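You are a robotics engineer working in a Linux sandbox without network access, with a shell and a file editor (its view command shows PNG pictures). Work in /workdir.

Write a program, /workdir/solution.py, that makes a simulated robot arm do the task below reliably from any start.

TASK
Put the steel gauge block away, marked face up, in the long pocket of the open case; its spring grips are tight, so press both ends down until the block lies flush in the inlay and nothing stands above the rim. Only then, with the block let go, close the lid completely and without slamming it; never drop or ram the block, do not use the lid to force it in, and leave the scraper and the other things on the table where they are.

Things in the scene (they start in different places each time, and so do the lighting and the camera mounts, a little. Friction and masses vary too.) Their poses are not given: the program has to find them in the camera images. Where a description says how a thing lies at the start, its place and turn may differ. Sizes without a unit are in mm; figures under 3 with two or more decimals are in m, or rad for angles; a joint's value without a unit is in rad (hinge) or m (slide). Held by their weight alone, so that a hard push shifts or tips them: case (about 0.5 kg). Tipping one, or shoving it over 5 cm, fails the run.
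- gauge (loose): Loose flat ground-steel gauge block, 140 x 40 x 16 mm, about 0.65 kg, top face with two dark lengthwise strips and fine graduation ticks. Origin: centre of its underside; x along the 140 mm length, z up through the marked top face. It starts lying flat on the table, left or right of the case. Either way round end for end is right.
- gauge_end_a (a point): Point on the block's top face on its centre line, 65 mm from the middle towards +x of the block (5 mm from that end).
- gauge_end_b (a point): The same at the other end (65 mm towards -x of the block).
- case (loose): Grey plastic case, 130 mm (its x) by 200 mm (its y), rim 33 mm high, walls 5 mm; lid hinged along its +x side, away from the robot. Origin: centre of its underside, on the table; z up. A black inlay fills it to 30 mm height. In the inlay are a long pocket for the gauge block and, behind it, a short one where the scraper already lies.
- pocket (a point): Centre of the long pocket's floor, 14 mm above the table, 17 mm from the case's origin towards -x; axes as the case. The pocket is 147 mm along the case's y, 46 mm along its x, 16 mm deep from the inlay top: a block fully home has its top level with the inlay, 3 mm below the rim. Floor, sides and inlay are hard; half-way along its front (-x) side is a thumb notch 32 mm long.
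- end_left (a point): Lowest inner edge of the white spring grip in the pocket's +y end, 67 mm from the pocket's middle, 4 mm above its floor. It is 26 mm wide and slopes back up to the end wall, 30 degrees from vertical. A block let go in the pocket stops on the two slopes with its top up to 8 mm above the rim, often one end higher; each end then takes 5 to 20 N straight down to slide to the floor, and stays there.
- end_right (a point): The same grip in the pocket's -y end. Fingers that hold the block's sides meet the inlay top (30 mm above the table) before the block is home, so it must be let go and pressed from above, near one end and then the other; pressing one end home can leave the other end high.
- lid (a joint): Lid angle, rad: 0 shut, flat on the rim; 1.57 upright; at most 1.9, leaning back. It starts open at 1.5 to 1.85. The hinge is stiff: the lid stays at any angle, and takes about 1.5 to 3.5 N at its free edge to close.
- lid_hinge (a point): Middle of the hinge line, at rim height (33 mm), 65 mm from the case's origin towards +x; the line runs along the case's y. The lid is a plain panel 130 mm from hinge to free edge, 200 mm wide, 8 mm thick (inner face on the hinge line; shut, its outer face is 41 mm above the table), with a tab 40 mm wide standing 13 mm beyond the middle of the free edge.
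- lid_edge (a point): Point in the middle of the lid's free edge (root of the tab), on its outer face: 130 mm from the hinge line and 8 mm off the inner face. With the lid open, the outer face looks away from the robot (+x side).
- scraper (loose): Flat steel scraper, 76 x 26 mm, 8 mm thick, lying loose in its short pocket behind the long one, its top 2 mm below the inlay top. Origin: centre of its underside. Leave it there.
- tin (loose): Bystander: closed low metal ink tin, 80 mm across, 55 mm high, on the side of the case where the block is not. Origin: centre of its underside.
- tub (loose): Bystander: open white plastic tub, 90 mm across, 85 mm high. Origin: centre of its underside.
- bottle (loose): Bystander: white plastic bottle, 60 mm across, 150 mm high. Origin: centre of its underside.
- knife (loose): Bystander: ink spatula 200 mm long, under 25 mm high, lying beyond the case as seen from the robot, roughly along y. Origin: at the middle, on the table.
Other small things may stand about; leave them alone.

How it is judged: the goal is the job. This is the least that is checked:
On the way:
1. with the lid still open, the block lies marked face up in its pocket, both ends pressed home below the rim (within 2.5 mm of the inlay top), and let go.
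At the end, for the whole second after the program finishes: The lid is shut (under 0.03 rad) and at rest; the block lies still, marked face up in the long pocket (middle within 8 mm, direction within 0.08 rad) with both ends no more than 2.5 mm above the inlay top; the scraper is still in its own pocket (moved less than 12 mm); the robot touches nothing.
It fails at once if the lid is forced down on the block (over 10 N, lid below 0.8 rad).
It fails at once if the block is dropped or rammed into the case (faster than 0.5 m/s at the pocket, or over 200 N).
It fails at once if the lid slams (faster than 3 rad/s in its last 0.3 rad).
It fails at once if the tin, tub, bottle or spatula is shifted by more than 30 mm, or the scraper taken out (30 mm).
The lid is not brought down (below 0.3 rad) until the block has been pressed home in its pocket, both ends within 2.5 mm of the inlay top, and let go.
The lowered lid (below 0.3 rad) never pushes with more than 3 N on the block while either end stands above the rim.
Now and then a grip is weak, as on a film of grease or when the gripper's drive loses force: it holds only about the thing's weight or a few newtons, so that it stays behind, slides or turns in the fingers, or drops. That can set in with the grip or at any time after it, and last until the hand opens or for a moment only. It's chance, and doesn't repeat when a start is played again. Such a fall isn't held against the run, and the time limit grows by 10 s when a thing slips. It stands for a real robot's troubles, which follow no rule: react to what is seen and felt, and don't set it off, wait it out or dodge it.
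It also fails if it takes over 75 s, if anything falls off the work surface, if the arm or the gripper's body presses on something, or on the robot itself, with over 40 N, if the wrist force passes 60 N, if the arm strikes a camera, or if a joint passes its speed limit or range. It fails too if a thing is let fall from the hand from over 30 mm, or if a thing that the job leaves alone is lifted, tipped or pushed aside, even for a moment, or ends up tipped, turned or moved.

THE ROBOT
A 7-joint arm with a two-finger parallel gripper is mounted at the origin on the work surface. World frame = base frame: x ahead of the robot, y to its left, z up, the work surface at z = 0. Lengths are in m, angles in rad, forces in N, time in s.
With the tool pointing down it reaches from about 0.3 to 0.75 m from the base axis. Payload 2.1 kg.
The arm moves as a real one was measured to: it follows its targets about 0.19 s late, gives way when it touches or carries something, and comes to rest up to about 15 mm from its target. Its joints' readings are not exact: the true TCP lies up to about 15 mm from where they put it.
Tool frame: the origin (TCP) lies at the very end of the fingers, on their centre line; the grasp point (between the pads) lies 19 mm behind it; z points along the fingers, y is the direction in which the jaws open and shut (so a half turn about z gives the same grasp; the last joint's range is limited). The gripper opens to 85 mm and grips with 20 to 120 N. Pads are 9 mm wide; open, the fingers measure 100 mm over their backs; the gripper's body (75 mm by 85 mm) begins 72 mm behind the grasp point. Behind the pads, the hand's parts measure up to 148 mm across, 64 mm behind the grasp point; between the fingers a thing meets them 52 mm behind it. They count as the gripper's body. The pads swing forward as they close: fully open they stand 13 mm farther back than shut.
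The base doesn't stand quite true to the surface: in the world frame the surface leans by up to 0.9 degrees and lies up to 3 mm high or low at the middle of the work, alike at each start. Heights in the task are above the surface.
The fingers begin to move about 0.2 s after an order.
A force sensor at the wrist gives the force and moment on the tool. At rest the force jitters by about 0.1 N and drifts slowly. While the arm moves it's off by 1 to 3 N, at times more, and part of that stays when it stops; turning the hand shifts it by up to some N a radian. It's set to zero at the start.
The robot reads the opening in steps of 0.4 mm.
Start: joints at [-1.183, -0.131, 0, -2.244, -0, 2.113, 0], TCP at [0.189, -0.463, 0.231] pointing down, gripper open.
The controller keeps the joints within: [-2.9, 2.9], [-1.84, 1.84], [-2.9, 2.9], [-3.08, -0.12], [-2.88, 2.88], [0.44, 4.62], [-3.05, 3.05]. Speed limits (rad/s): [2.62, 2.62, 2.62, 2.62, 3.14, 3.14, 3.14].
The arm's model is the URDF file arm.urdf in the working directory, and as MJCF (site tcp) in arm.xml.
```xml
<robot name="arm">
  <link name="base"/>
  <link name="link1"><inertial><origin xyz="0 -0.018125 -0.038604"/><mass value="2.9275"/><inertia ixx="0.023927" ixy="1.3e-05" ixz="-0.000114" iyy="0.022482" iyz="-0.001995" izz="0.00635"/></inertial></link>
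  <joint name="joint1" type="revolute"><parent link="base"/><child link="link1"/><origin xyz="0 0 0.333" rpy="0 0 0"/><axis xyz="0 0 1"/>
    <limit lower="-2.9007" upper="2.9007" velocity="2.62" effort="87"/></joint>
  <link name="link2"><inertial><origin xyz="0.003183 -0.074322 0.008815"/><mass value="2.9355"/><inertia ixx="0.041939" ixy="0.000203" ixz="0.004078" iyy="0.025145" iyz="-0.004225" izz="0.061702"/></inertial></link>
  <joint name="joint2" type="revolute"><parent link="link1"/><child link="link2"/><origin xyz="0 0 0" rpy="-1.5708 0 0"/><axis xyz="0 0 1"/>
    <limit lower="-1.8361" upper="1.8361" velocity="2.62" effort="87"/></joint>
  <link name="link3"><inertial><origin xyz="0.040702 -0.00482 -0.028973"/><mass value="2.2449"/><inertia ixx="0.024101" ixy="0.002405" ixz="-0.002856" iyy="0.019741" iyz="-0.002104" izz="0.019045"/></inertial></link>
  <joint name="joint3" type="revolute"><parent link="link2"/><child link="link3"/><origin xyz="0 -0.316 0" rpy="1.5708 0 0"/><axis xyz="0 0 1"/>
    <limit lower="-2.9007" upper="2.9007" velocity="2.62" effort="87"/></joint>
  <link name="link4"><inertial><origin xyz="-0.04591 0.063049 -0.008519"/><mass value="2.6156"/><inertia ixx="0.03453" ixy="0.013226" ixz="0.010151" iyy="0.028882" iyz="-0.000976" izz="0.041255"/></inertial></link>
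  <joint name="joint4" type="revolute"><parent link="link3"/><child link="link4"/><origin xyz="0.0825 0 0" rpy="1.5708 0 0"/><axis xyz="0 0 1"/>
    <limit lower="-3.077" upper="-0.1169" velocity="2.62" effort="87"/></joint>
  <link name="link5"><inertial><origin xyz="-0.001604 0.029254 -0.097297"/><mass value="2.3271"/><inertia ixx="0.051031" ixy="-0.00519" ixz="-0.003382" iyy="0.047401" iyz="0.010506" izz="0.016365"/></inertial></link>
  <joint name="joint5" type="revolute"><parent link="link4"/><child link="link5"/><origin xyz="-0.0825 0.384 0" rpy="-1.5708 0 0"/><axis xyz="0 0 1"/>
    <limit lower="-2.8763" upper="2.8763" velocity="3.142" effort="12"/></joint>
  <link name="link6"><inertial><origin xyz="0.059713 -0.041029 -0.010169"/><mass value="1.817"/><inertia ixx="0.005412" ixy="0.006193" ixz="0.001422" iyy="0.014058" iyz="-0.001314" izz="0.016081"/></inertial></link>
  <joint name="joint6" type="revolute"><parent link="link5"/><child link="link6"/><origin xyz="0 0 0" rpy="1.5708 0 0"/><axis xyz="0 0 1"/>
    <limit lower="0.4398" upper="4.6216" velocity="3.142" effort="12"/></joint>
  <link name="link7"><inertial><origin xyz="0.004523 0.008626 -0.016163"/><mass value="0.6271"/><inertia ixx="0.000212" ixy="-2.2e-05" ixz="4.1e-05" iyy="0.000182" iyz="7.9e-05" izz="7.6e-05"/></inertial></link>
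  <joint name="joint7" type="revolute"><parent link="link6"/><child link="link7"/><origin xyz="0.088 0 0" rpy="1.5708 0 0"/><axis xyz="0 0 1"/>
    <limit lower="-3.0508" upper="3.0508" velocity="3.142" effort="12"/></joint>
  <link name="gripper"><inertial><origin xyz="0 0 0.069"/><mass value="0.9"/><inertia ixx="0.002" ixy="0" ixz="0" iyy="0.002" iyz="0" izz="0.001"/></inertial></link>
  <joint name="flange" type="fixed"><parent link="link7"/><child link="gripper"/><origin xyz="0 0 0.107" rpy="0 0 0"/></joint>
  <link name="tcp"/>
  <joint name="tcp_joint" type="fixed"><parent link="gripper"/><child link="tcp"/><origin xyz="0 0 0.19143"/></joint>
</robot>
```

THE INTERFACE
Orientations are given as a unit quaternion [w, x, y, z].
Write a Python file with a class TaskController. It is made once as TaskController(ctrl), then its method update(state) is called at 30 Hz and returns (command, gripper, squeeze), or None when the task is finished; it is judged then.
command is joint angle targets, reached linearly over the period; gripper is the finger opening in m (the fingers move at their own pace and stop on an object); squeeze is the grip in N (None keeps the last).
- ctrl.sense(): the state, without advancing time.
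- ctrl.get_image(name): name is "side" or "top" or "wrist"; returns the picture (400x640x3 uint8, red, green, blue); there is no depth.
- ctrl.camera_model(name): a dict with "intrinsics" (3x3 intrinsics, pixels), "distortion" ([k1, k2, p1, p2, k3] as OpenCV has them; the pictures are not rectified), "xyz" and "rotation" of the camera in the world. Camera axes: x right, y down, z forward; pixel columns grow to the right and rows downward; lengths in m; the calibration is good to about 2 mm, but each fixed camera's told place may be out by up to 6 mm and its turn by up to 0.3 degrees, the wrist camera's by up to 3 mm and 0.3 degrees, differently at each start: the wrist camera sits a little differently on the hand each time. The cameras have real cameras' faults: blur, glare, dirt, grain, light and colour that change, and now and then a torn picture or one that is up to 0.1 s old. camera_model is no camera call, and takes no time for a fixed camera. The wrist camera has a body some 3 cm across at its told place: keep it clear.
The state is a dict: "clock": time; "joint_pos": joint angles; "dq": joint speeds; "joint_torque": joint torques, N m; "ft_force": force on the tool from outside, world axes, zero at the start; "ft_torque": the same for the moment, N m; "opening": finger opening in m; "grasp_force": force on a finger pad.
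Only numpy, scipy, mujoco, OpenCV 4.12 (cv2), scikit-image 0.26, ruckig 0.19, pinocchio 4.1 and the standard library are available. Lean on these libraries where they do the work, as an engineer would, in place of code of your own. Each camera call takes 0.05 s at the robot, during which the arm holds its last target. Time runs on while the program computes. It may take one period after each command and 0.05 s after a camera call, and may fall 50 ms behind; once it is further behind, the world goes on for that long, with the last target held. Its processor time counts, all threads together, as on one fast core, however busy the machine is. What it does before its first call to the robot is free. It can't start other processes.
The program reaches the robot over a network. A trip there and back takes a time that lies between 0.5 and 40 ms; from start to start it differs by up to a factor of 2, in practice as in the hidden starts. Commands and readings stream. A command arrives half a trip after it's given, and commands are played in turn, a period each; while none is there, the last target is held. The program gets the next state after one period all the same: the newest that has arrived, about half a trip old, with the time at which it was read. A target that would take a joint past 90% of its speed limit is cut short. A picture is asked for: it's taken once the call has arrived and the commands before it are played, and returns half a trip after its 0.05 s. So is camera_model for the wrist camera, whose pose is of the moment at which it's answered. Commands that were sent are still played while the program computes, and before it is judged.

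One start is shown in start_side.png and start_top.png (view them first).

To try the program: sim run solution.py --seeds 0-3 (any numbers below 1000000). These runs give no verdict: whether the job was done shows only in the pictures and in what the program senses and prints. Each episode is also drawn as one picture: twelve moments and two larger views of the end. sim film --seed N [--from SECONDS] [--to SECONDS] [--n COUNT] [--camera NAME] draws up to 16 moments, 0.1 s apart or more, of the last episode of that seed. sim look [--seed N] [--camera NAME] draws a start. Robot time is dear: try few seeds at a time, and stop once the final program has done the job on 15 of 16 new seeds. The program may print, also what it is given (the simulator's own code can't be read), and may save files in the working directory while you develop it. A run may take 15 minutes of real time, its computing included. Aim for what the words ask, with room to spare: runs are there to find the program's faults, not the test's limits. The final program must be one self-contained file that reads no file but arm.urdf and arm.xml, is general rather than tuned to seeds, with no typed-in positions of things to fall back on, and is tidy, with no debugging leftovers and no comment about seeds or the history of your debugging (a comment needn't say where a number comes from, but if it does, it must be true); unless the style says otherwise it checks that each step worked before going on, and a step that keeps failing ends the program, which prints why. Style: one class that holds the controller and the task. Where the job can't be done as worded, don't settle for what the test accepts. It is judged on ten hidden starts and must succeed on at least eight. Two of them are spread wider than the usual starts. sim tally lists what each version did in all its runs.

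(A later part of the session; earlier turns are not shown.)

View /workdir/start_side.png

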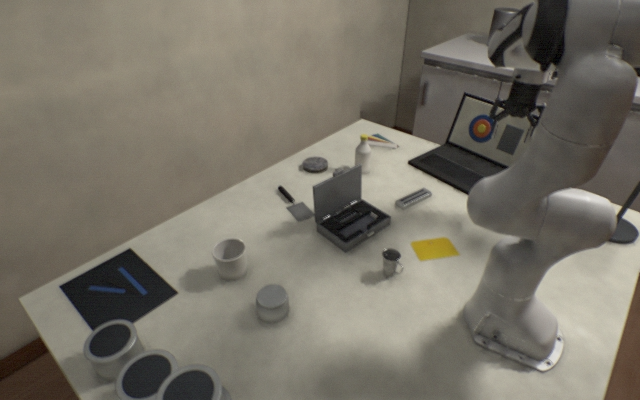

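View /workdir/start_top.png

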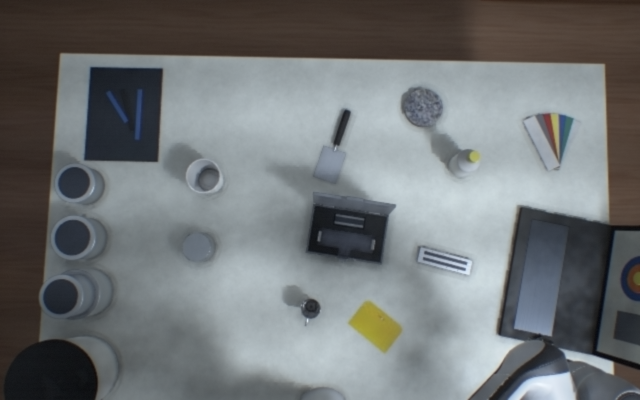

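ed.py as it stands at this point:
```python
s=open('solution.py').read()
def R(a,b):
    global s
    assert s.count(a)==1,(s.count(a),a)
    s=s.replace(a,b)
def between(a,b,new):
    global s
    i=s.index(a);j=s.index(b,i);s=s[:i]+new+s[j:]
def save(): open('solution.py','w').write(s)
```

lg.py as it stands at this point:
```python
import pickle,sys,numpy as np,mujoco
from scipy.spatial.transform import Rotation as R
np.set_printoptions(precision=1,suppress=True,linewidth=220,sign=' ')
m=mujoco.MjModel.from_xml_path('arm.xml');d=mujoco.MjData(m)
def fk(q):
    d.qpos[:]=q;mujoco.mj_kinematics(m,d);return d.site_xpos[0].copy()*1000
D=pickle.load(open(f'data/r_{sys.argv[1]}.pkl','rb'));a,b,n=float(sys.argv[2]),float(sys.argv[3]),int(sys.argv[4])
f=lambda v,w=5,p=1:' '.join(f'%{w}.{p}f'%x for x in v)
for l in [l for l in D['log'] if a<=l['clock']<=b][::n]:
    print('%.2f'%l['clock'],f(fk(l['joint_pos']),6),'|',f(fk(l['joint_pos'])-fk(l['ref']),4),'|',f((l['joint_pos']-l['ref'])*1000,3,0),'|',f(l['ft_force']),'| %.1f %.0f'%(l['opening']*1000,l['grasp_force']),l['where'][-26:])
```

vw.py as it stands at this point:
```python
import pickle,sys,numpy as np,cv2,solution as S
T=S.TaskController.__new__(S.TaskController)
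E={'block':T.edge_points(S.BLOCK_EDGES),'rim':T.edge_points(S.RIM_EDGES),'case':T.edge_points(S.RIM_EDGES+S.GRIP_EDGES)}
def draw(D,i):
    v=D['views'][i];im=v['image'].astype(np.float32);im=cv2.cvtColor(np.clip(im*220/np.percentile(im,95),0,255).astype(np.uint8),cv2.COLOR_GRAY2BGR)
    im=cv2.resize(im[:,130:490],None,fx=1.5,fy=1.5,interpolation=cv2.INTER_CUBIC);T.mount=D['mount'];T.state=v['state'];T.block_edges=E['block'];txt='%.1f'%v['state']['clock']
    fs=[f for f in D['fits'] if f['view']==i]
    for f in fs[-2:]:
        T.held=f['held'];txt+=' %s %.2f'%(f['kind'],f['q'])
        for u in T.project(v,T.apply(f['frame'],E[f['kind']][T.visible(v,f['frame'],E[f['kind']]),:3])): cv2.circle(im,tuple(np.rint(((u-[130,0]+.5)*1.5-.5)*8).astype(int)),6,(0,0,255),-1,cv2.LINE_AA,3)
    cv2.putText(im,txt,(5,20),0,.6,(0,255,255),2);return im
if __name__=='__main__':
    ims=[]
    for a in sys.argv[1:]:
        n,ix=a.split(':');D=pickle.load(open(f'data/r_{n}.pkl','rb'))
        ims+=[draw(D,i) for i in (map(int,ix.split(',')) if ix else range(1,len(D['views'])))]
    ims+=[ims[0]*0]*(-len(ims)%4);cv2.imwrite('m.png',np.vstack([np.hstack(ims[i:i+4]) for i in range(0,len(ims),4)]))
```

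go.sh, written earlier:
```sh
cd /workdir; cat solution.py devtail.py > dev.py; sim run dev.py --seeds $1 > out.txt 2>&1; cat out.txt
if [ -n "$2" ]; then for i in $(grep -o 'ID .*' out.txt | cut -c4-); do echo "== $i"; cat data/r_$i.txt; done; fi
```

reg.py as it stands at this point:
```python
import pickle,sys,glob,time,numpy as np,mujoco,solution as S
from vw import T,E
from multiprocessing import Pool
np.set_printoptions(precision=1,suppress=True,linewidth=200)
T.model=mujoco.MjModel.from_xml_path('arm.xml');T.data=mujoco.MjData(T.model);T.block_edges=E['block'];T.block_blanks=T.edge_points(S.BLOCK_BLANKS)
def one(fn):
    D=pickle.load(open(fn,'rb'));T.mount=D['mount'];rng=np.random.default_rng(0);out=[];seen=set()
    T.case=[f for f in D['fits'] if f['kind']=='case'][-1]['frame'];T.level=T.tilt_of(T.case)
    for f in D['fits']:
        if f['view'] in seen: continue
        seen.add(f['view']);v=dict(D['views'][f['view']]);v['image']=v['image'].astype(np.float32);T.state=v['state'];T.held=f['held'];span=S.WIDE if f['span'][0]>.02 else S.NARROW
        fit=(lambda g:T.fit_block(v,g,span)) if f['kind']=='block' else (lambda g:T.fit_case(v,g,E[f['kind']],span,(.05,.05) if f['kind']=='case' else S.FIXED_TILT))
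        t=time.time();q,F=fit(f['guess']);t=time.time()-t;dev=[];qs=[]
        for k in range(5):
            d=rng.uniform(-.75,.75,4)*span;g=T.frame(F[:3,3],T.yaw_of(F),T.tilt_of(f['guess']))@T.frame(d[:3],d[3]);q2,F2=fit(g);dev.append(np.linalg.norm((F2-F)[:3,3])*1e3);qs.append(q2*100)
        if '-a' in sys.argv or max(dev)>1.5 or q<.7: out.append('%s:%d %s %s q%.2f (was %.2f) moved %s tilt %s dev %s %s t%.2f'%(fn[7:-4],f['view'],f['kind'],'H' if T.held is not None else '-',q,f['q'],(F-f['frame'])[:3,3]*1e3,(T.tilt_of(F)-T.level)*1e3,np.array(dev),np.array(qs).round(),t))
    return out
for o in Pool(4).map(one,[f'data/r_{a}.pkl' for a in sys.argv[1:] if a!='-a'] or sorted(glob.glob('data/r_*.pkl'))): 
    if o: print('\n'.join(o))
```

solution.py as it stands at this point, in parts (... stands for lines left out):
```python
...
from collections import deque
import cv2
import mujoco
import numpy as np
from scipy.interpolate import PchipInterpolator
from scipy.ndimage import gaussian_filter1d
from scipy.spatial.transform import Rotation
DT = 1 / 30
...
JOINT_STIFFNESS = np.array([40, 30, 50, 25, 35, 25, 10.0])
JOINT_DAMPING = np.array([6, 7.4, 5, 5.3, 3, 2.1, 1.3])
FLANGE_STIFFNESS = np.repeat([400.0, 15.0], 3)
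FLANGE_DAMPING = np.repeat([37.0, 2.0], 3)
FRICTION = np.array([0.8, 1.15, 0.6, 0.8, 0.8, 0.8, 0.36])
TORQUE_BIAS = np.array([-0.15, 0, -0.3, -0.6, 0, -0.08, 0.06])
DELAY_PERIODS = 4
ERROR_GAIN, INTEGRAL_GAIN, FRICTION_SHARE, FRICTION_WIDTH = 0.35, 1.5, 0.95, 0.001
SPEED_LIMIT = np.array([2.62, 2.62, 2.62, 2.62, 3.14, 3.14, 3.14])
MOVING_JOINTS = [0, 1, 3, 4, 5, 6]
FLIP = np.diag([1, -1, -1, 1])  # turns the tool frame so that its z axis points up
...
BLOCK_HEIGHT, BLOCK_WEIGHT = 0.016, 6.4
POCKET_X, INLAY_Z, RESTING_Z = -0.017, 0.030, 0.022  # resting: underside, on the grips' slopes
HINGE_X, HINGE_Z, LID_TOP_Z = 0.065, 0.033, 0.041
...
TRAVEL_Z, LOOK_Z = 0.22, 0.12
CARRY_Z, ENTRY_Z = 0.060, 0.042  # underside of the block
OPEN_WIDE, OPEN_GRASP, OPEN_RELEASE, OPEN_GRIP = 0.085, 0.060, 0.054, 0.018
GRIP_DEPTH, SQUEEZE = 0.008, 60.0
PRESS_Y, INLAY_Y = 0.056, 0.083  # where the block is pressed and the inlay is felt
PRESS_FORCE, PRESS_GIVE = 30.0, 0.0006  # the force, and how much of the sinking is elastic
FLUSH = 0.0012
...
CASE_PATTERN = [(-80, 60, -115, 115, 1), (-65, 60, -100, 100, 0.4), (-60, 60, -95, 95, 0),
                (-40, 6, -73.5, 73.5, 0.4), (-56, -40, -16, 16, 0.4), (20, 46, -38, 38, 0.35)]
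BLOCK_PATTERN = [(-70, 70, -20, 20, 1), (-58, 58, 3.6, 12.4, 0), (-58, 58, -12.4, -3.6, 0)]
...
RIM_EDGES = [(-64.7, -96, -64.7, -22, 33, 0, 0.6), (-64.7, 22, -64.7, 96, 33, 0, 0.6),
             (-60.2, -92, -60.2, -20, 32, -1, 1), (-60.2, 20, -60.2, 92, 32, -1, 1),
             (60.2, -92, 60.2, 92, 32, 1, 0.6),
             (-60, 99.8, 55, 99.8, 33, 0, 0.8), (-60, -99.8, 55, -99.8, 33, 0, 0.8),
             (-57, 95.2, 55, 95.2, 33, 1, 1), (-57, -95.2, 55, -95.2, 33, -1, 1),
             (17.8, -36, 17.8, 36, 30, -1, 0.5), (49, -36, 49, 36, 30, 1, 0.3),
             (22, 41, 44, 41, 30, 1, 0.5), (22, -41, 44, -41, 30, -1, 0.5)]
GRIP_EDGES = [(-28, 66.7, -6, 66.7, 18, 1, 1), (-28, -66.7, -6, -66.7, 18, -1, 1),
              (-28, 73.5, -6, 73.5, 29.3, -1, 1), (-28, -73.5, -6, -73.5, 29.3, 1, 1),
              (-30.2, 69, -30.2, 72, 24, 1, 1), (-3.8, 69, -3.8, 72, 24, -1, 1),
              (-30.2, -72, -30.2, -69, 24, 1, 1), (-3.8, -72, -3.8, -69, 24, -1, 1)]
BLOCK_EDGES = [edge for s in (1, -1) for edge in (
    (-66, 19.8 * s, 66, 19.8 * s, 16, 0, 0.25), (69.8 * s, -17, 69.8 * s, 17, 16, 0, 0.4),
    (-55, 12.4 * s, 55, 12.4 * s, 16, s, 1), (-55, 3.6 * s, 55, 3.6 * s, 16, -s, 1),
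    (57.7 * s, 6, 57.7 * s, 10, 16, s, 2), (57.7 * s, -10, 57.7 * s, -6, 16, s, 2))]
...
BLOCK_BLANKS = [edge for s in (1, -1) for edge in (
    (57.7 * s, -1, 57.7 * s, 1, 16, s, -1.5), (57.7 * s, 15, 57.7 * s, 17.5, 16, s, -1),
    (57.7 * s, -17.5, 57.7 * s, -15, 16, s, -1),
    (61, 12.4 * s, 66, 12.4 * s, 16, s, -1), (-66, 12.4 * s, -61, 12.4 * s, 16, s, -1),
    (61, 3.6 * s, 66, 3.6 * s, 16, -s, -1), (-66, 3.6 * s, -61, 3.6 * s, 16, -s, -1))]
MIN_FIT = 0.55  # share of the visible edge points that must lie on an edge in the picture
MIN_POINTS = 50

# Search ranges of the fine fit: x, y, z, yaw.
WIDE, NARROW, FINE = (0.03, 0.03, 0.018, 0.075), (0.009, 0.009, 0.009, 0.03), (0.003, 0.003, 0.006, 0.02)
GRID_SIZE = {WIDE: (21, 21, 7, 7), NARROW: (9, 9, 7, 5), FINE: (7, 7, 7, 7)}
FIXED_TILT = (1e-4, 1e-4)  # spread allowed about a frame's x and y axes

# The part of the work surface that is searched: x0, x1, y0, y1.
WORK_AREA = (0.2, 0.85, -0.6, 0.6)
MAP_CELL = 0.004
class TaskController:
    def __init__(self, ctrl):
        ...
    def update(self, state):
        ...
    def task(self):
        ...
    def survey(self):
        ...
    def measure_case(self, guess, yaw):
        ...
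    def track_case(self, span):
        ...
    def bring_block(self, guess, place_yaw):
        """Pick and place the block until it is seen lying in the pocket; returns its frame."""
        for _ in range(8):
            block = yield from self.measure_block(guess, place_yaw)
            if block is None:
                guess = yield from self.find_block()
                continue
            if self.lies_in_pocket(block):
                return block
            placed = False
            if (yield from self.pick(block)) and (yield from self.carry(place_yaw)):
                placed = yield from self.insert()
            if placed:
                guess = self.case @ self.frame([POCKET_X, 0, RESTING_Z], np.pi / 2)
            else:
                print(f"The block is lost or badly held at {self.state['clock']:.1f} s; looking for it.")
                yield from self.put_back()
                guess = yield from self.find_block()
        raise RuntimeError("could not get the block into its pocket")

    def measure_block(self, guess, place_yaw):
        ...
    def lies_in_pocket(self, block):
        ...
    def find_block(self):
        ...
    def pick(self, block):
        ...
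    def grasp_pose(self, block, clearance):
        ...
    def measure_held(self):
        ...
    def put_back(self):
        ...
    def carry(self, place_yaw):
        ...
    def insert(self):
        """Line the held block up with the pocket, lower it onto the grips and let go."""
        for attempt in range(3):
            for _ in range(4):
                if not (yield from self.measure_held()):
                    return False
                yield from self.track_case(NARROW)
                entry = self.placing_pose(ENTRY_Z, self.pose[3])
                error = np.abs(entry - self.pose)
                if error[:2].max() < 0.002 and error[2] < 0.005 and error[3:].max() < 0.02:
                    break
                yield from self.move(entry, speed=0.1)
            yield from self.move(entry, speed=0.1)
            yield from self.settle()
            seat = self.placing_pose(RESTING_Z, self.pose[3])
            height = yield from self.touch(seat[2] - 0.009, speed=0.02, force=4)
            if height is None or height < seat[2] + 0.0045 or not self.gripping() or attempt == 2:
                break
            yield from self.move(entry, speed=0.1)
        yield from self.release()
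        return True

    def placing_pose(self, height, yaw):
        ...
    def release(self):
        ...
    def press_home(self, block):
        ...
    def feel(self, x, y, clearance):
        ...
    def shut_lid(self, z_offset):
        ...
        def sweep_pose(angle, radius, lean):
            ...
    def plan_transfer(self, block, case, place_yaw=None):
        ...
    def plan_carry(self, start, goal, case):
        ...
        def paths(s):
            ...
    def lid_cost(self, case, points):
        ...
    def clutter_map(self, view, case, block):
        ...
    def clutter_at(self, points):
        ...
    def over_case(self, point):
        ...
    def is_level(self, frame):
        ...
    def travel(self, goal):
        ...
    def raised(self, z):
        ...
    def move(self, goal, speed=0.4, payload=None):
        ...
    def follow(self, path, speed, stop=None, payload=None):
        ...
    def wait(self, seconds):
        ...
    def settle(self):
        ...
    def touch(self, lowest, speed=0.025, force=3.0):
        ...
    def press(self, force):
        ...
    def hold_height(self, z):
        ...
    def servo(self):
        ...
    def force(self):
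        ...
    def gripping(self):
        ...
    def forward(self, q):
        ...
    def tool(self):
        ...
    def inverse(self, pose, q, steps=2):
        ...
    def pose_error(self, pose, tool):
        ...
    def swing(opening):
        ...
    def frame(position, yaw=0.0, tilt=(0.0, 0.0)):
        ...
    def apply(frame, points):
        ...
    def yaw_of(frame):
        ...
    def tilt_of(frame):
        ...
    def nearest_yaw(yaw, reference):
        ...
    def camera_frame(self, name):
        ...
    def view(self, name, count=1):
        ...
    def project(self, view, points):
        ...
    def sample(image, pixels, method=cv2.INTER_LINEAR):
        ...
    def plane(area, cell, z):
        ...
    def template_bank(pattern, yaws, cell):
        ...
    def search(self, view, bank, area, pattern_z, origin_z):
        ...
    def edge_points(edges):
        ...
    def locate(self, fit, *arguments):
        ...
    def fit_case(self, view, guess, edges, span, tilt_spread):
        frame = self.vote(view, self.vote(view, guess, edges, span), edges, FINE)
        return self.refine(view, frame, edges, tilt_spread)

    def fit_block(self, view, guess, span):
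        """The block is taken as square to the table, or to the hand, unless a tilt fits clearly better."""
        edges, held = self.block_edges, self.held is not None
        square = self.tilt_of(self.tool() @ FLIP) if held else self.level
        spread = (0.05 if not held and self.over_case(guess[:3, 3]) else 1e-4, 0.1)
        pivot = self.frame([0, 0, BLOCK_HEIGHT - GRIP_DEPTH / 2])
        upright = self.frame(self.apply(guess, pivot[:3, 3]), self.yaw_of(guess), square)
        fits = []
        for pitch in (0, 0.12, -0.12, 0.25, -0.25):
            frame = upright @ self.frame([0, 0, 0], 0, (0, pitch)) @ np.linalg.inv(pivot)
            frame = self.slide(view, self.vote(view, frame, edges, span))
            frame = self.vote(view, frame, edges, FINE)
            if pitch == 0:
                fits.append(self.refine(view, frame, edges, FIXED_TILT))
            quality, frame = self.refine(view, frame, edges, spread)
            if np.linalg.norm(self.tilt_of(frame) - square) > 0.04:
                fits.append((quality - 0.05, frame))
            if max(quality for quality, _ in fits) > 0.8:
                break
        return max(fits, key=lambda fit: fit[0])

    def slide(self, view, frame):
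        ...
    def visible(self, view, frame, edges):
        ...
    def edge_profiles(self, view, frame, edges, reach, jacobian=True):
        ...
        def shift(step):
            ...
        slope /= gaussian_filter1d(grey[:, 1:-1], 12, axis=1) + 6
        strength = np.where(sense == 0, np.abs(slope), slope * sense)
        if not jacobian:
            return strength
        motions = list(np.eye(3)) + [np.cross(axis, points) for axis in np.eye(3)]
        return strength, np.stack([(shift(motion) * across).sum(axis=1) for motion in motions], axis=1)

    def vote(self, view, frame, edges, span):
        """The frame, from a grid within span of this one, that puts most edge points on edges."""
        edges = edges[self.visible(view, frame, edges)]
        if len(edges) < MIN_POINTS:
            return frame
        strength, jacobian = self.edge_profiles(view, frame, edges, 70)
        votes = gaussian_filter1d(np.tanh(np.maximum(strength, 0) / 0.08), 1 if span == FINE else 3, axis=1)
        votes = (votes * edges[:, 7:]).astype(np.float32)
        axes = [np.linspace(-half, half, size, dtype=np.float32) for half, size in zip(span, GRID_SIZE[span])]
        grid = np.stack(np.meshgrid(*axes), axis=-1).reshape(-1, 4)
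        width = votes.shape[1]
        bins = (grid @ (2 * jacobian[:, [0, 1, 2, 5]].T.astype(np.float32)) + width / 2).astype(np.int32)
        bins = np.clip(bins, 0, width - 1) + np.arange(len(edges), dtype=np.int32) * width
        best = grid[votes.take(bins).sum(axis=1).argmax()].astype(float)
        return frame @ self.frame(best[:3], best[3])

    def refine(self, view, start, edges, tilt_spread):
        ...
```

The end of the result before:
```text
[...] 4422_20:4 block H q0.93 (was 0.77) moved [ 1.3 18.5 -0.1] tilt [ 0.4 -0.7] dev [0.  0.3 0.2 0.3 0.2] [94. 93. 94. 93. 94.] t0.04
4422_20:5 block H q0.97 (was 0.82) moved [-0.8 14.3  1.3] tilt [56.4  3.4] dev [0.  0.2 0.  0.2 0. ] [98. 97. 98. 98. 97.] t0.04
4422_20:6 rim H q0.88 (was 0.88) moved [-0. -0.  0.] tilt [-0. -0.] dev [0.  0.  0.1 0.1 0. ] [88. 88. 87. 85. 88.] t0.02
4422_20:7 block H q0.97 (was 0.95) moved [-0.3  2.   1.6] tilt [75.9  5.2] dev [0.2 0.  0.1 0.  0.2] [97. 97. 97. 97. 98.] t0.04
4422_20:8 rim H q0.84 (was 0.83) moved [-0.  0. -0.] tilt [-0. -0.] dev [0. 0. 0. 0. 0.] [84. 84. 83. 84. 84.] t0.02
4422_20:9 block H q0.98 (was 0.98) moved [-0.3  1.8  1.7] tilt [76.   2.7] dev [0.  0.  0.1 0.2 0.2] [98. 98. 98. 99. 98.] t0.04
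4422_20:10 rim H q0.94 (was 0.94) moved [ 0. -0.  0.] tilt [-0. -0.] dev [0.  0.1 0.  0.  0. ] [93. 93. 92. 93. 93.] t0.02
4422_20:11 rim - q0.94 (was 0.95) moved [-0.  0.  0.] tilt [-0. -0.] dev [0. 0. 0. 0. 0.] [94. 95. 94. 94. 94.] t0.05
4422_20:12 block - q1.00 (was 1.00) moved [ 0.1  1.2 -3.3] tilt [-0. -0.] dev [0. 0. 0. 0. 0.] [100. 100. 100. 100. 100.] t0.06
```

```bash
cd /workdir; python - <<'E'
from ed import *
between("# Search ranges","FIXED_TILT",'''# Search ranges and grid steps of the edge fit: x, y, z, yaw.
WIDE, NARROW = (0.03, 0.03, 0.018, 0.075), (0.009, 0.009, 0.006, 0.025)
CLOSE = (0.004, 0.004, 0.004, 0.021)
COARSE_STEP, FINE_STEP = (0.003, 0.003, 0.006, 0.025), (0.001, 0.001, 0.002, 0.007)
''')
R('''        frame = self.vote(view, self.vote(view, guess, edges, span), edges, FINE)
        return self.refine(view, frame, edges, tilt_spread)''','''        frame = guess if span == CLOSE else self.vote(view, guess, edges, span, COARSE_STEP)
        return self.refine(view, self.vote(view, frame, edges, CLOSE, FINE_STEP), edges, tilt_spread)''')
R('''self.vote(view, frame, edges, span))
            frame = self.vote(view, frame, edges, FINE)''','''self.vote(view, frame, edges, (0, *span[1:]), COARSE_STEP))
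            frame = self.vote(view, frame, edges, CLOSE, FINE_STEP)''')
R("def vote(self, view, frame, edges, span):","def vote(self, view, frame, edges, span, steps):")
R("1 if span == FINE else 3","1000 * steps[0]")
R("axes = [np.linspace(-half, half, size, dtype=np.float32) for half, size in zip(span, GRID_SIZE[span])]","axes = [np.linspace(-half, half, 2 * round(half / step) + 1, dtype=np.float32)\n                for half, step in zip(span, steps)]")
R("self.track_case(NARROW)","self.track_case(CLOSE)")
between("            placed = False","        raise RuntimeError(\"could not get",'''            lifted = yield from self.pick(block)
            if lifted and (yield from self.carry(place_yaw)) and (yield from self.insert()):
                guess = self.case @ self.frame([POCKET_X, 0, RESTING_Z], np.pi / 2)
                continue
            print(f"The block is lost or badly held at {self.state['clock']:.1f} s; trying again.")
            dropped_on_the_way = lifted and not self.gripping()
            yield from self.put_back()
            guess = (yield from self.find_block()) if dropped_on_the_way else block
''')
save()
E
sed -i "s/span=S.WIDE if f\['span'\]\[0\]>.02 else S.NARROW/span=S.WIDE if f['span'][0]>.02 else S.NARROW if f['kind']=='block' else S.CLOSE/" reg.py; OMP_NUM_THREADS=1 python reg.py;  bash go.sh 6-9 v
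```

```text
4292_188:5 block H q0.79 (was 0.81) moved [-0. -0.  0.] tilt [-0.   0.3] dev [0. 0. 0. 2. 0.] [81. 81. 80. 83. 80.] t0.19
4292_188:8 rim H q0.88 (was 0.88) moved [-0. -0. -0.] tilt [ 0. -0.] dev [7.2 0.  0.  0.  0. ] [91. 88. 88. 88. 88.] t0.01
4422_20:2 block - q0.99 (was 0.83) moved [ 1.6 19.2 -0.6] tilt [-0. -0.] dev [ 0.   0.   0.  19.6  0. ] [99. 99. 99. 77. 99.] t0.05
4422_20:9 block H q0.98 (was 0.98) moved [-0.3  1.8  1.7] tilt [76.   2.7] dev [ 0.   0.2 18.6  0.1  0.1] [98. 98. 81. 98. 98.] t0.04
seed 6: ran (40.11 s, 0.97 s of it while the program computed)
  peaks (forces smoothed over 0.04 s; joint_speed as a share of its limit): {'wrist_N': 32.36, 'joint_speed': 0.57}
  printed:
    Done at 38.0 s: block pressed home, lid shut.
    ID 4548_-121
seed 7: ran (40.09 s, 1.08 s of it while the program computed)
  peaks (forces smoothed over 0.04 s; joint_speed as a share of its limit): {'wrist_N': 32.67, 'joint_speed': 0.48}
  printed:
    Done at 37.9 s: block pressed home, lid shut.
    ID 4145_-73
seed 8: ran (47.78 s, 1.12 s of it while the program computed)
  peaks (forces smoothed over 0.04 s; joint_speed as a share of its limit): {'wrist_N': 33.88, 'joint_speed': 0.64}
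  printed:
    The block is lost or badly held at 12.5 s; trying again.
    Done at 45.4 s: block pressed home, lid shut.
    ID 4497_104
seed 9: ran (40.37 s, 1.19 s of it while the program computed)
  peaks (forces smoothed over 0.04 s; joint_speed as a share of its limit): {'wrist_N': 32.65, 'joint_speed': 0.53}
  printed:
    Done at 38.2 s: block pressed home, lid shut.
    ID 4281_12
seed 6 drawn, picture: /workdir/pics/film_15_6.png
seed 7 drawn, picture: /workdir/pics/film_15_7.png
seed 8 drawn, picture: /workdir/pics/film_15_8.png
seed 9 drawn, picture: /workdir/pics/film_15_9.png
4 run
== 4548_-121
0.2 search 0.90 [620.  72.   0.] -0.060
0.2 search 0.90 [ 515.  -307.5    0. ] 2.225
4.2 fit case 0.95 [633.9  66.1   3.5] -78 [ -8.1 -19.9] 
7.5 fit block 0.96 [ 521.  -318.1   -2.1] 2242 [ -8.1 -19.9] 
8.3 fit block 0.99 [ 520.7 -314.8   -1.6] 2245 [ -8.1 -19.9] 
9.9 touch -6.4 lowest -14.7 zoff 0.0 [-4.4  2.4 17. ]
12.4 fit block 0.97 [ 521.  -312.    63.4] 2247 [ -7.  -19.8]  inhand [-1.5  2.2 -6.6] 3 [-0.  0.]
14.9 fit block 0.98 [615.3  67.6  62.9] 1491 [ -7.5 -19.5]  incase [-17.4  -0.4  59.8] -2 [0.5 0.5] inhand [-1.4  2.2 -6.7] 2 [-0.  0.]
15.1 fit rim 0.87 [632.7  67.5   3.2] -76 [ -8.1 -19.9] 
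15.8 fit block 0.99 [614.2  69.2  43.9] 1495 [ -7.8 -17.7]  incase [-17.7   0.   41.1] 0 [0.1 2.2] inhand [-1.3  2.2 -6.8] 2 [-0.  0.]
15.9 fit rim 0.84 [632.3  68.    3.5] -75 [ -8.1 -19.9] 
17.5 touch 32.4 lowest 22.9 zoff 0.3 [-0.7 -0.5 -2.2]
19.6 fit rim 0.95 [633.6  66.    3.1] -77 [ -8.1 -19.9] 
19.8 fit block 1.00 [615.9  66.9  24.9] 1493 [ -8.1 -19.9]  incase [-17.3  -0.6  22.2] -1 [-0.  0.]
21.4 touch 37.2 lowest 24.6 zoff 0.3 [-0.1 -0.8  3.3]
21.4 feel 4.6
22.9 press sank 5.2 incase [-17.6  56.2  30.4] F 30.6
24.0 touch 33.0 lowest 24.4 zoff 0.3 [-3.8 -1.1  6.6]
24.0 feel 0.6
26.2 touch 37.9 lowest 25.3 zoff 0.3 [-0.5 -0.9  3.4]
26.2 feel 4.5
27.7 press sank 7.5 incase [-19.8 -56.4  27.9] F 43.8
28.9 touch 31.0 lowest 25.5 zoff 0.3 [-4.8  0.  20.1]
28.9 feel -2.5
30.9 touch 32.7 lowest 24.6 zoff 0.3 [-3.8 -1.   3.9]
30.9 feel 0.1
38.0 touch 43.0 lowest 36.5 zoff 0.3 [-3.8 -0.6 10.7]
== 4145_-73
0.2 search 0.77 [628. -40.   0.] -0.180
0.2 search 0.88 [402.5 265.    0. ] 3.011
3.9 fit case 0.93 [636.  -45.1   0.3] -167 [ -4.3 -18.7] 
7.2 fit block 0.94 [414.7 264.8   2.8] 3034 [ -4.3 -18.7] 
8.3 fit block 0.92 [412.8 265.9   3.7] 3037 [ -4.3 -18.7] 
9.8 touch -0.1 lowest -9.3 zoff 0.0 [-7.2 -3.4 17.2]
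12.4 fit block 0.96 [411.7 264.6  58.9] 3036 [ -6.1 -17.5]  inhand [ 0.6  0.6 -8.5] -1 [-0.  0.]
15.0 fit block 1.00 [618.3 -42.9  60.2] 1403 [ -4.7 -19.4]  incase [-16.7  -0.8  60.2] -0 [-0.3 -0.7] inhand [ 0.3  0.8 -8.2] -1 [-0. -0.]
15.1 fit rim 0.88 [634.9 -43.9   0.8] -166 [ -4.3 -18.7] 
15.8 fit block 1.00 [617.  -40.7  41.7] 1405 [ -4.3 -17.2]  incase [-17.4   0.1  41.2] 0 [-0.2  1.6] inhand [ 0.3  0.8 -8.2] -1 [-0. -0.]
15.9 fit rim 0.83 [634.8 -43.4   0.7] -166 [ -4.3 -18.7] 
17.8 touch 31.4 lowest 21.6 zoff 1.2 [-1.8 -0.3 -2.2]
19.7 fit rim 0.92 [635.9 -45.1  -0.3] -166 [ -4.3 -18.7] 
19.9 fit block 1.00 [619.  -42.2  21.3] 1405 [ -4.3 -18.7]  incase [-16.7   0.1  22. ] 0 [0. 0.]
21.6 touch 31.7 lowest 22.5 zoff 1.2 [-6.7 -0.4 18.8]
21.6 feel 1.2
22.9 press sank 1.0 incase [-16.3  56.5  32.1] F 29.4
24.1 touch 31.7 lowest 22.5 zoff 1.2 [-1.8 -0.2  4.5]
24.1 feel 1.2
26.2 touch 36.7 lowest 22.7 zoff 1.2 [-1.9 -0.5  3.2]
26.2 feel 6.1
27.7 press sank 7.6 incase [-19.4 -56.4  30.4] F 46.9
28.9 touch 29.9 lowest 22.7 zoff 1.2 [-5.9  1.1 18.5]
28.9 feel -0.8
30.9 touch 31.3 lowest 22.5 zoff 1.2 [-6.  -0.7 10.1]
30.9 feel 0.8
37.9 touch 41.8 lowest 35.4 zoff 1.2 [-4.9  0.  11.9]
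== 4497_104
0.2 search 0.87 [424. 168.   0.] 0.180
0.2 search 0.88 [ 425. -270.    0.] 2.225
4.4 fit case 0.96 [434.3 163.5   3. ] 168 [  6.4 -19.1] 
7.8 fit block 0.99 [ 428.8 -279.    -2.6] 2205 [  6.4 -19.1] 
8.7 fit block 0.99 [ 428.2 -276.1   -2.2] 2207 [  6.4 -19.1] 
10.3 touch -5.8 lowest -15.3 zoff 0.0 [-5.1  4.  15.6]
14.4 fit block 0.99 [ 439.5 -271.7   -3.2] 2218 [  6.4 -19.1] 
15.6 fit block 0.98 [ 439.2 -268.6   -2.3] 2220 [  6.4 -19.1] 
17.2 touch -5.7 lowest -13.8 zoff 1.5 [-1.5  0.7  7.2]
19.9 fit block 1.00 [ 439.  -266.7   62.1] 2221 [  7.7 -18.5]  inhand [-1.   0.4 -8.5] 0 [ 0. -0.]
22.4 fit block 1.00 [416.  159.8  62.5] 1740 [  6.3 -18.7]  incase [-17.5  -0.5  59.9] 2 [-0.   0.4] inhand [-1.   0.4 -8.4] 3 [-0. -0.]
22.5 fit rim 0.92 [433.  164.6   2.6] 173 [  6.4 -19.1] 
23.2 fit block 1.00 [415.  161.2  43.8] 1744 [  6.  -17.5]  incase [-17.6  -0.2  41.5] 0 [-0.1  1.6] inhand [-1.   0.4 -8.3] 3 [ 0. -0.]
23.4 fit rim 0.89 [432.5 165.1   3.2] 173 [  6.4 -19.1] 
24.9 touch 34.1 lowest 24.2 zoff 1.6 [-1.   0.3 -2.5]
26.9 fit rim 0.98 [434.3 163.5   2.8] 168 [  6.4 -19.1] 
27.2 fit block 1.00 [417.2 159.9  26. ] 1739 [  6.4 -19.1]  incase [-17.1  -0.5  23.6] -0 [-0.  0.]
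28.9 touch 34.7 lowest 26.2 zoff 1.6 [-4.2 -2.1 14.3]
28.9 feel 0.5
30.3 press sank 0.9 incase [-17.   56.2  31.7] F 29.0
31.5 touch 34.3 lowest 26.3 zoff 1.6 [-5.6 -4.3 23.3]
31.5 feel -0.1
33.5 touch 39.2 lowest 25.9 zoff 1.6 [-0.7 -0.2  3.3]
33.5 feel 5.3
35.1 press sank 7.3 incase [-20.4 -56.6  30.1] F 33.8
36.3 touch 32.3 lowest 25.8 zoff 1.6 [-2.4 -0.9  7.3]
36.3 feel -1.5
38.3 touch 33.9 lowest 26.2 zoff 1.6 [-5.8 -2.9 17.8]
38.3 feel -0.3
45.4 touch 44.2 lowest 37.8 zoff 1.6 [-5.  -1.7 14.7]
== 4281_12
0.2 search 0.85 [540.   4.   0.] 0.180
0.2 search 0.91 [ 537.5 -365.     0. ] 1.113
3.9 fit case 0.88 [544.8  -3.7   1. ] 162 [  3.5 -13.3] 
7.3 fit block 0.94 [ 535.7 -384.2   -1.9] 1092 [  3.5 -13.3] 
8.3 fit block 0.98 [ 535.3 -381.4   -2. ] 1094 [  3.5 -13.3] 
10.0 touch -7.3 lowest -15.1 zoff 0.0 [-4.9  3.   8.9]
12.4 fit block 0.97 [ 538.1 -380.9   61.1] 1096 [  4.3 -13.8]  inhand [-1.4  2.5 -6.3] 1 [-0. -0.]
15.4 fit block 0.92 [527.3  -7.   60.6] 1732 [  4.2 -14. ]  incase [-17.   -0.3  59.9] -2 [ 0.5 -0.8] inhand [-1.3  2.5 -6.4] 1 [ 0. -0.]
15.5 fit rim 0.87 [543.8  -2.6   0.9] 164 [  3.5 -13.3] 
16.2 fit block 0.94 [526.   -5.4  41.9] 1734 [  4.  -11.9]  incase [-17.4   0.2  41.3] -1 [0.7 1.3] inhand [-1.3  2.5 -6.5] 1 [ 0. -0.]
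16.3 fit rim 0.87 [543.5  -2.1   0.9] 165 [  3.5 -13.3] 
17.9 touch 30.9 lowest 20.1 zoff -0.2 [-1.8 -0.3 -1. ]
20.0 fit rim 0.86 [544.8  -3.9   0.8] 162 [  3.5 -13.3] 
20.1 fit block 0.98 [527.7  -7.9  23.4] 1732 [  3.5 -13.3]  incase [-17.1  -1.2  22.8] 0 [0. 0.]
21.7 touch 36.6 lowest 22.3 zoff -0.2 [-0.7 -0.7  3.1]
21.7 feel 6.3
23.2 press sank 5.2 incase [-18.2  56.1  31.5] F 31.4
24.4 touch 32.1 lowest 22.4 zoff -0.2 [-6.5 -0.9 16. ]
24.4 feel 1.7
26.4 touch 38.6 lowest 22.2 zoff -0.2 [-0.7 -0.5  3.4]
26.4 feel 8.4
28.0 press sank 8.9 incase [-20.8 -55.4  29.8] F 32.5
29.2 touch 30.4 lowest 22.2 zoff -0.2 [-1.6 -0.   4.3]
29.2 feel 0.2
31.2 touch 31.8 lowest 22.3 zoff -0.2 [-6.5 -0.6 12.3]
31.2 feel 1.4
38.2 touch 42.1 lowest 35.9 zoff -0.2 [-3.5  0.3 12. ]
```

```bash
cd /workdir; python lg.py 4497_104 11.0 12.6 2; python vw.py 4497_104:1,3,4,6,8,10,11,12
```

View /workdir/m.png

```text
11.01  428.0 -276.3    5.9 | -0.1 -0.2  0.1 |  -0  -0  -0  -0   2  -0  -1 |   0.3  -0.0  -0.2 | 57.7 0 bring_block/pick/wait
11.07  428.0 -276.3    5.9 | -0.1 -0.2  0.1 |  -0  -0  -0  -0   2  -0  -1 |   0.2  -0.1  -0.2 | 47.8 0 bring_block/pick/wait
11.14  428.1 -276.3    6.0 | -0.0 -0.2  0.2 |  -0  -1  -0  -0   2  -0  -1 |  -4.6   3.0  19.1 | 38.3 28 bring_block/pick/wait
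11.21  428.4 -276.5    6.6 |  0.3 -0.4  0.8 |  -0  -2  -0  -0   2  -0  -1 |  -2.1   1.8   9.2 | 36.1 65 bring_block/pick/wait
11.28  428.4 -276.5    6.6 |  0.3 -0.4  0.8 |  -0  -2  -0   0   2  -0  -1 |  -0.9   1.1   3.0 | 36.1 64 bring_block/pick/wait
11.34  428.4 -276.5    6.6 |  0.3 -0.4  0.8 |  -0  -2  -0  -0   2  -0  -1 |   0.2  -0.1   1.4 | 36.1 64 bring_block/pick/wait
11.41  428.4 -276.5    6.6 |  0.3 -0.3  0.8 |  -0  -2  -0  -0   2  -0  -1 |   0.2   0.0   1.1 | 36.1 64 bring_block/pick/wait
11.47  428.4 -276.5    6.6 |  0.3 -0.4  0.8 |  -0  -2  -0   0   2  -0  -1 |   0.1   0.0   1.0 | 36.1 64 bring_block/pick/wait
11.54  428.4 -276.5    6.6 |  0.3 -0.4  0.8 |  -0  -2  -0  -0   2  -0  -1 |   0.2   0.0   0.9 | 36.1 64 ing_block/pick/move/follow
11.61  428.3 -276.4    6.5 |  0.3 -0.3  0.7 |  -0  -1  -0   0   2  -0  -1 |   0.6  -0.0   2.9 | 36.9 52 ing_block/pick/move/follow
11.68  428.4 -276.5    6.6 |  0.3 -0.4  0.6 |  -0  -1  -0   0   2   0  -1 |   0.5   0.0  -1.9 | 36.9 52 ing_block/pick/move/follow
11.74  428.6 -276.6    7.4 |  0.5 -0.5  0.4 |  -0  -0  -0   0   2   1  -2 |  -0.5  -0.1  -3.4 | 36.9 50 ing_block/pick/move/follow
11.81  429.0 -276.8   10.5 |  0.9 -0.7  1.1 |  -0  -1  -0   1   2   0  -2 |  -0.4  -0.5  -2.6 | 36.9 42 ing_block/pick/move/follow
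11.88  429.0 -277.4   15.7 |  0.9 -1.3  2.3 |  -0  -4  -1   1   1  -2  -2 |  -0.7  -0.3  -0.7 | 30.7 0 ing_block/pick/move/follow
11.94  430.1 -278.1   23.4 |  2.1 -1.9  4.5 |  -0  -8  -1   2   1  -2  -3 |   0.8   0.3  -1.1 | 18.6 0 ing_block/pick/move/follow
12.01  431.3 -278.4   32.4 |  3.2 -2.3  6.7 |   0 -12  -1   2   2  -4  -3 |   0.5   0.2  -0.4 | 17.9 0 ing_block/pick/move/follow
12.07  431.8 -278.2   41.4 |  3.8 -2.1  8.1 |   0 -15  -0   2   3  -5  -3 |   0.8  -0.0  -0.8 | 17.9 0 ing_block/pick/move/follow
12.14  431.8 -277.8   49.8 |  3.7 -1.7  8.6 |   1 -17   0   2   3  -6  -2 |  -0.3   0.5   0.3 | 17.9 0 ing_block/pick/move/follow
12.21  431.3 -277.4   57.2 |  3.2 -1.3  8.1 |   1 -16   0   1   3  -6  -2 |   0.0   0.2   0.3 | 17.9 0 ing_block/pick/move/follow
12.28  430.8 -277.0   63.2 |  2.7 -0.9  7.1 |   1 -15   0  -0   2  -4  -1 |   0.4   0.0   0.8 | 17.9 0 ing_block/pick/move/follow
12.34  430.3 -276.7   68.0 |  2.2 -0.5  6.0 |   1 -13   0  -1   2  -2  -1 |   0.0   0.4   0.9 | 17.9 0 ing_block/pick/move/follow
12.41  430.1 -276.5   71.3 |  2.0 -0.4  4.8 |   1 -11   0  -1   2  -1  -1 |   0.1  -0.3   0.6 | 17.9 0 ing_block/pick/move/follow
12.47  430.6 -276.8   72.6 |  2.5 -0.7  3.3 |   1  -5   0   2   2   1  -1 |   0.7  -0.1   0.3 | 17.9 0 ing_block/pick/move/follow
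12.54  430.9 -276.9   73.0 |  2.8 -0.8  2.4 |   1  -2   0   4   2   1  -1 |   0.5  -0.0  -0.1 | 17.9 0 t_back/release/move/follow
```

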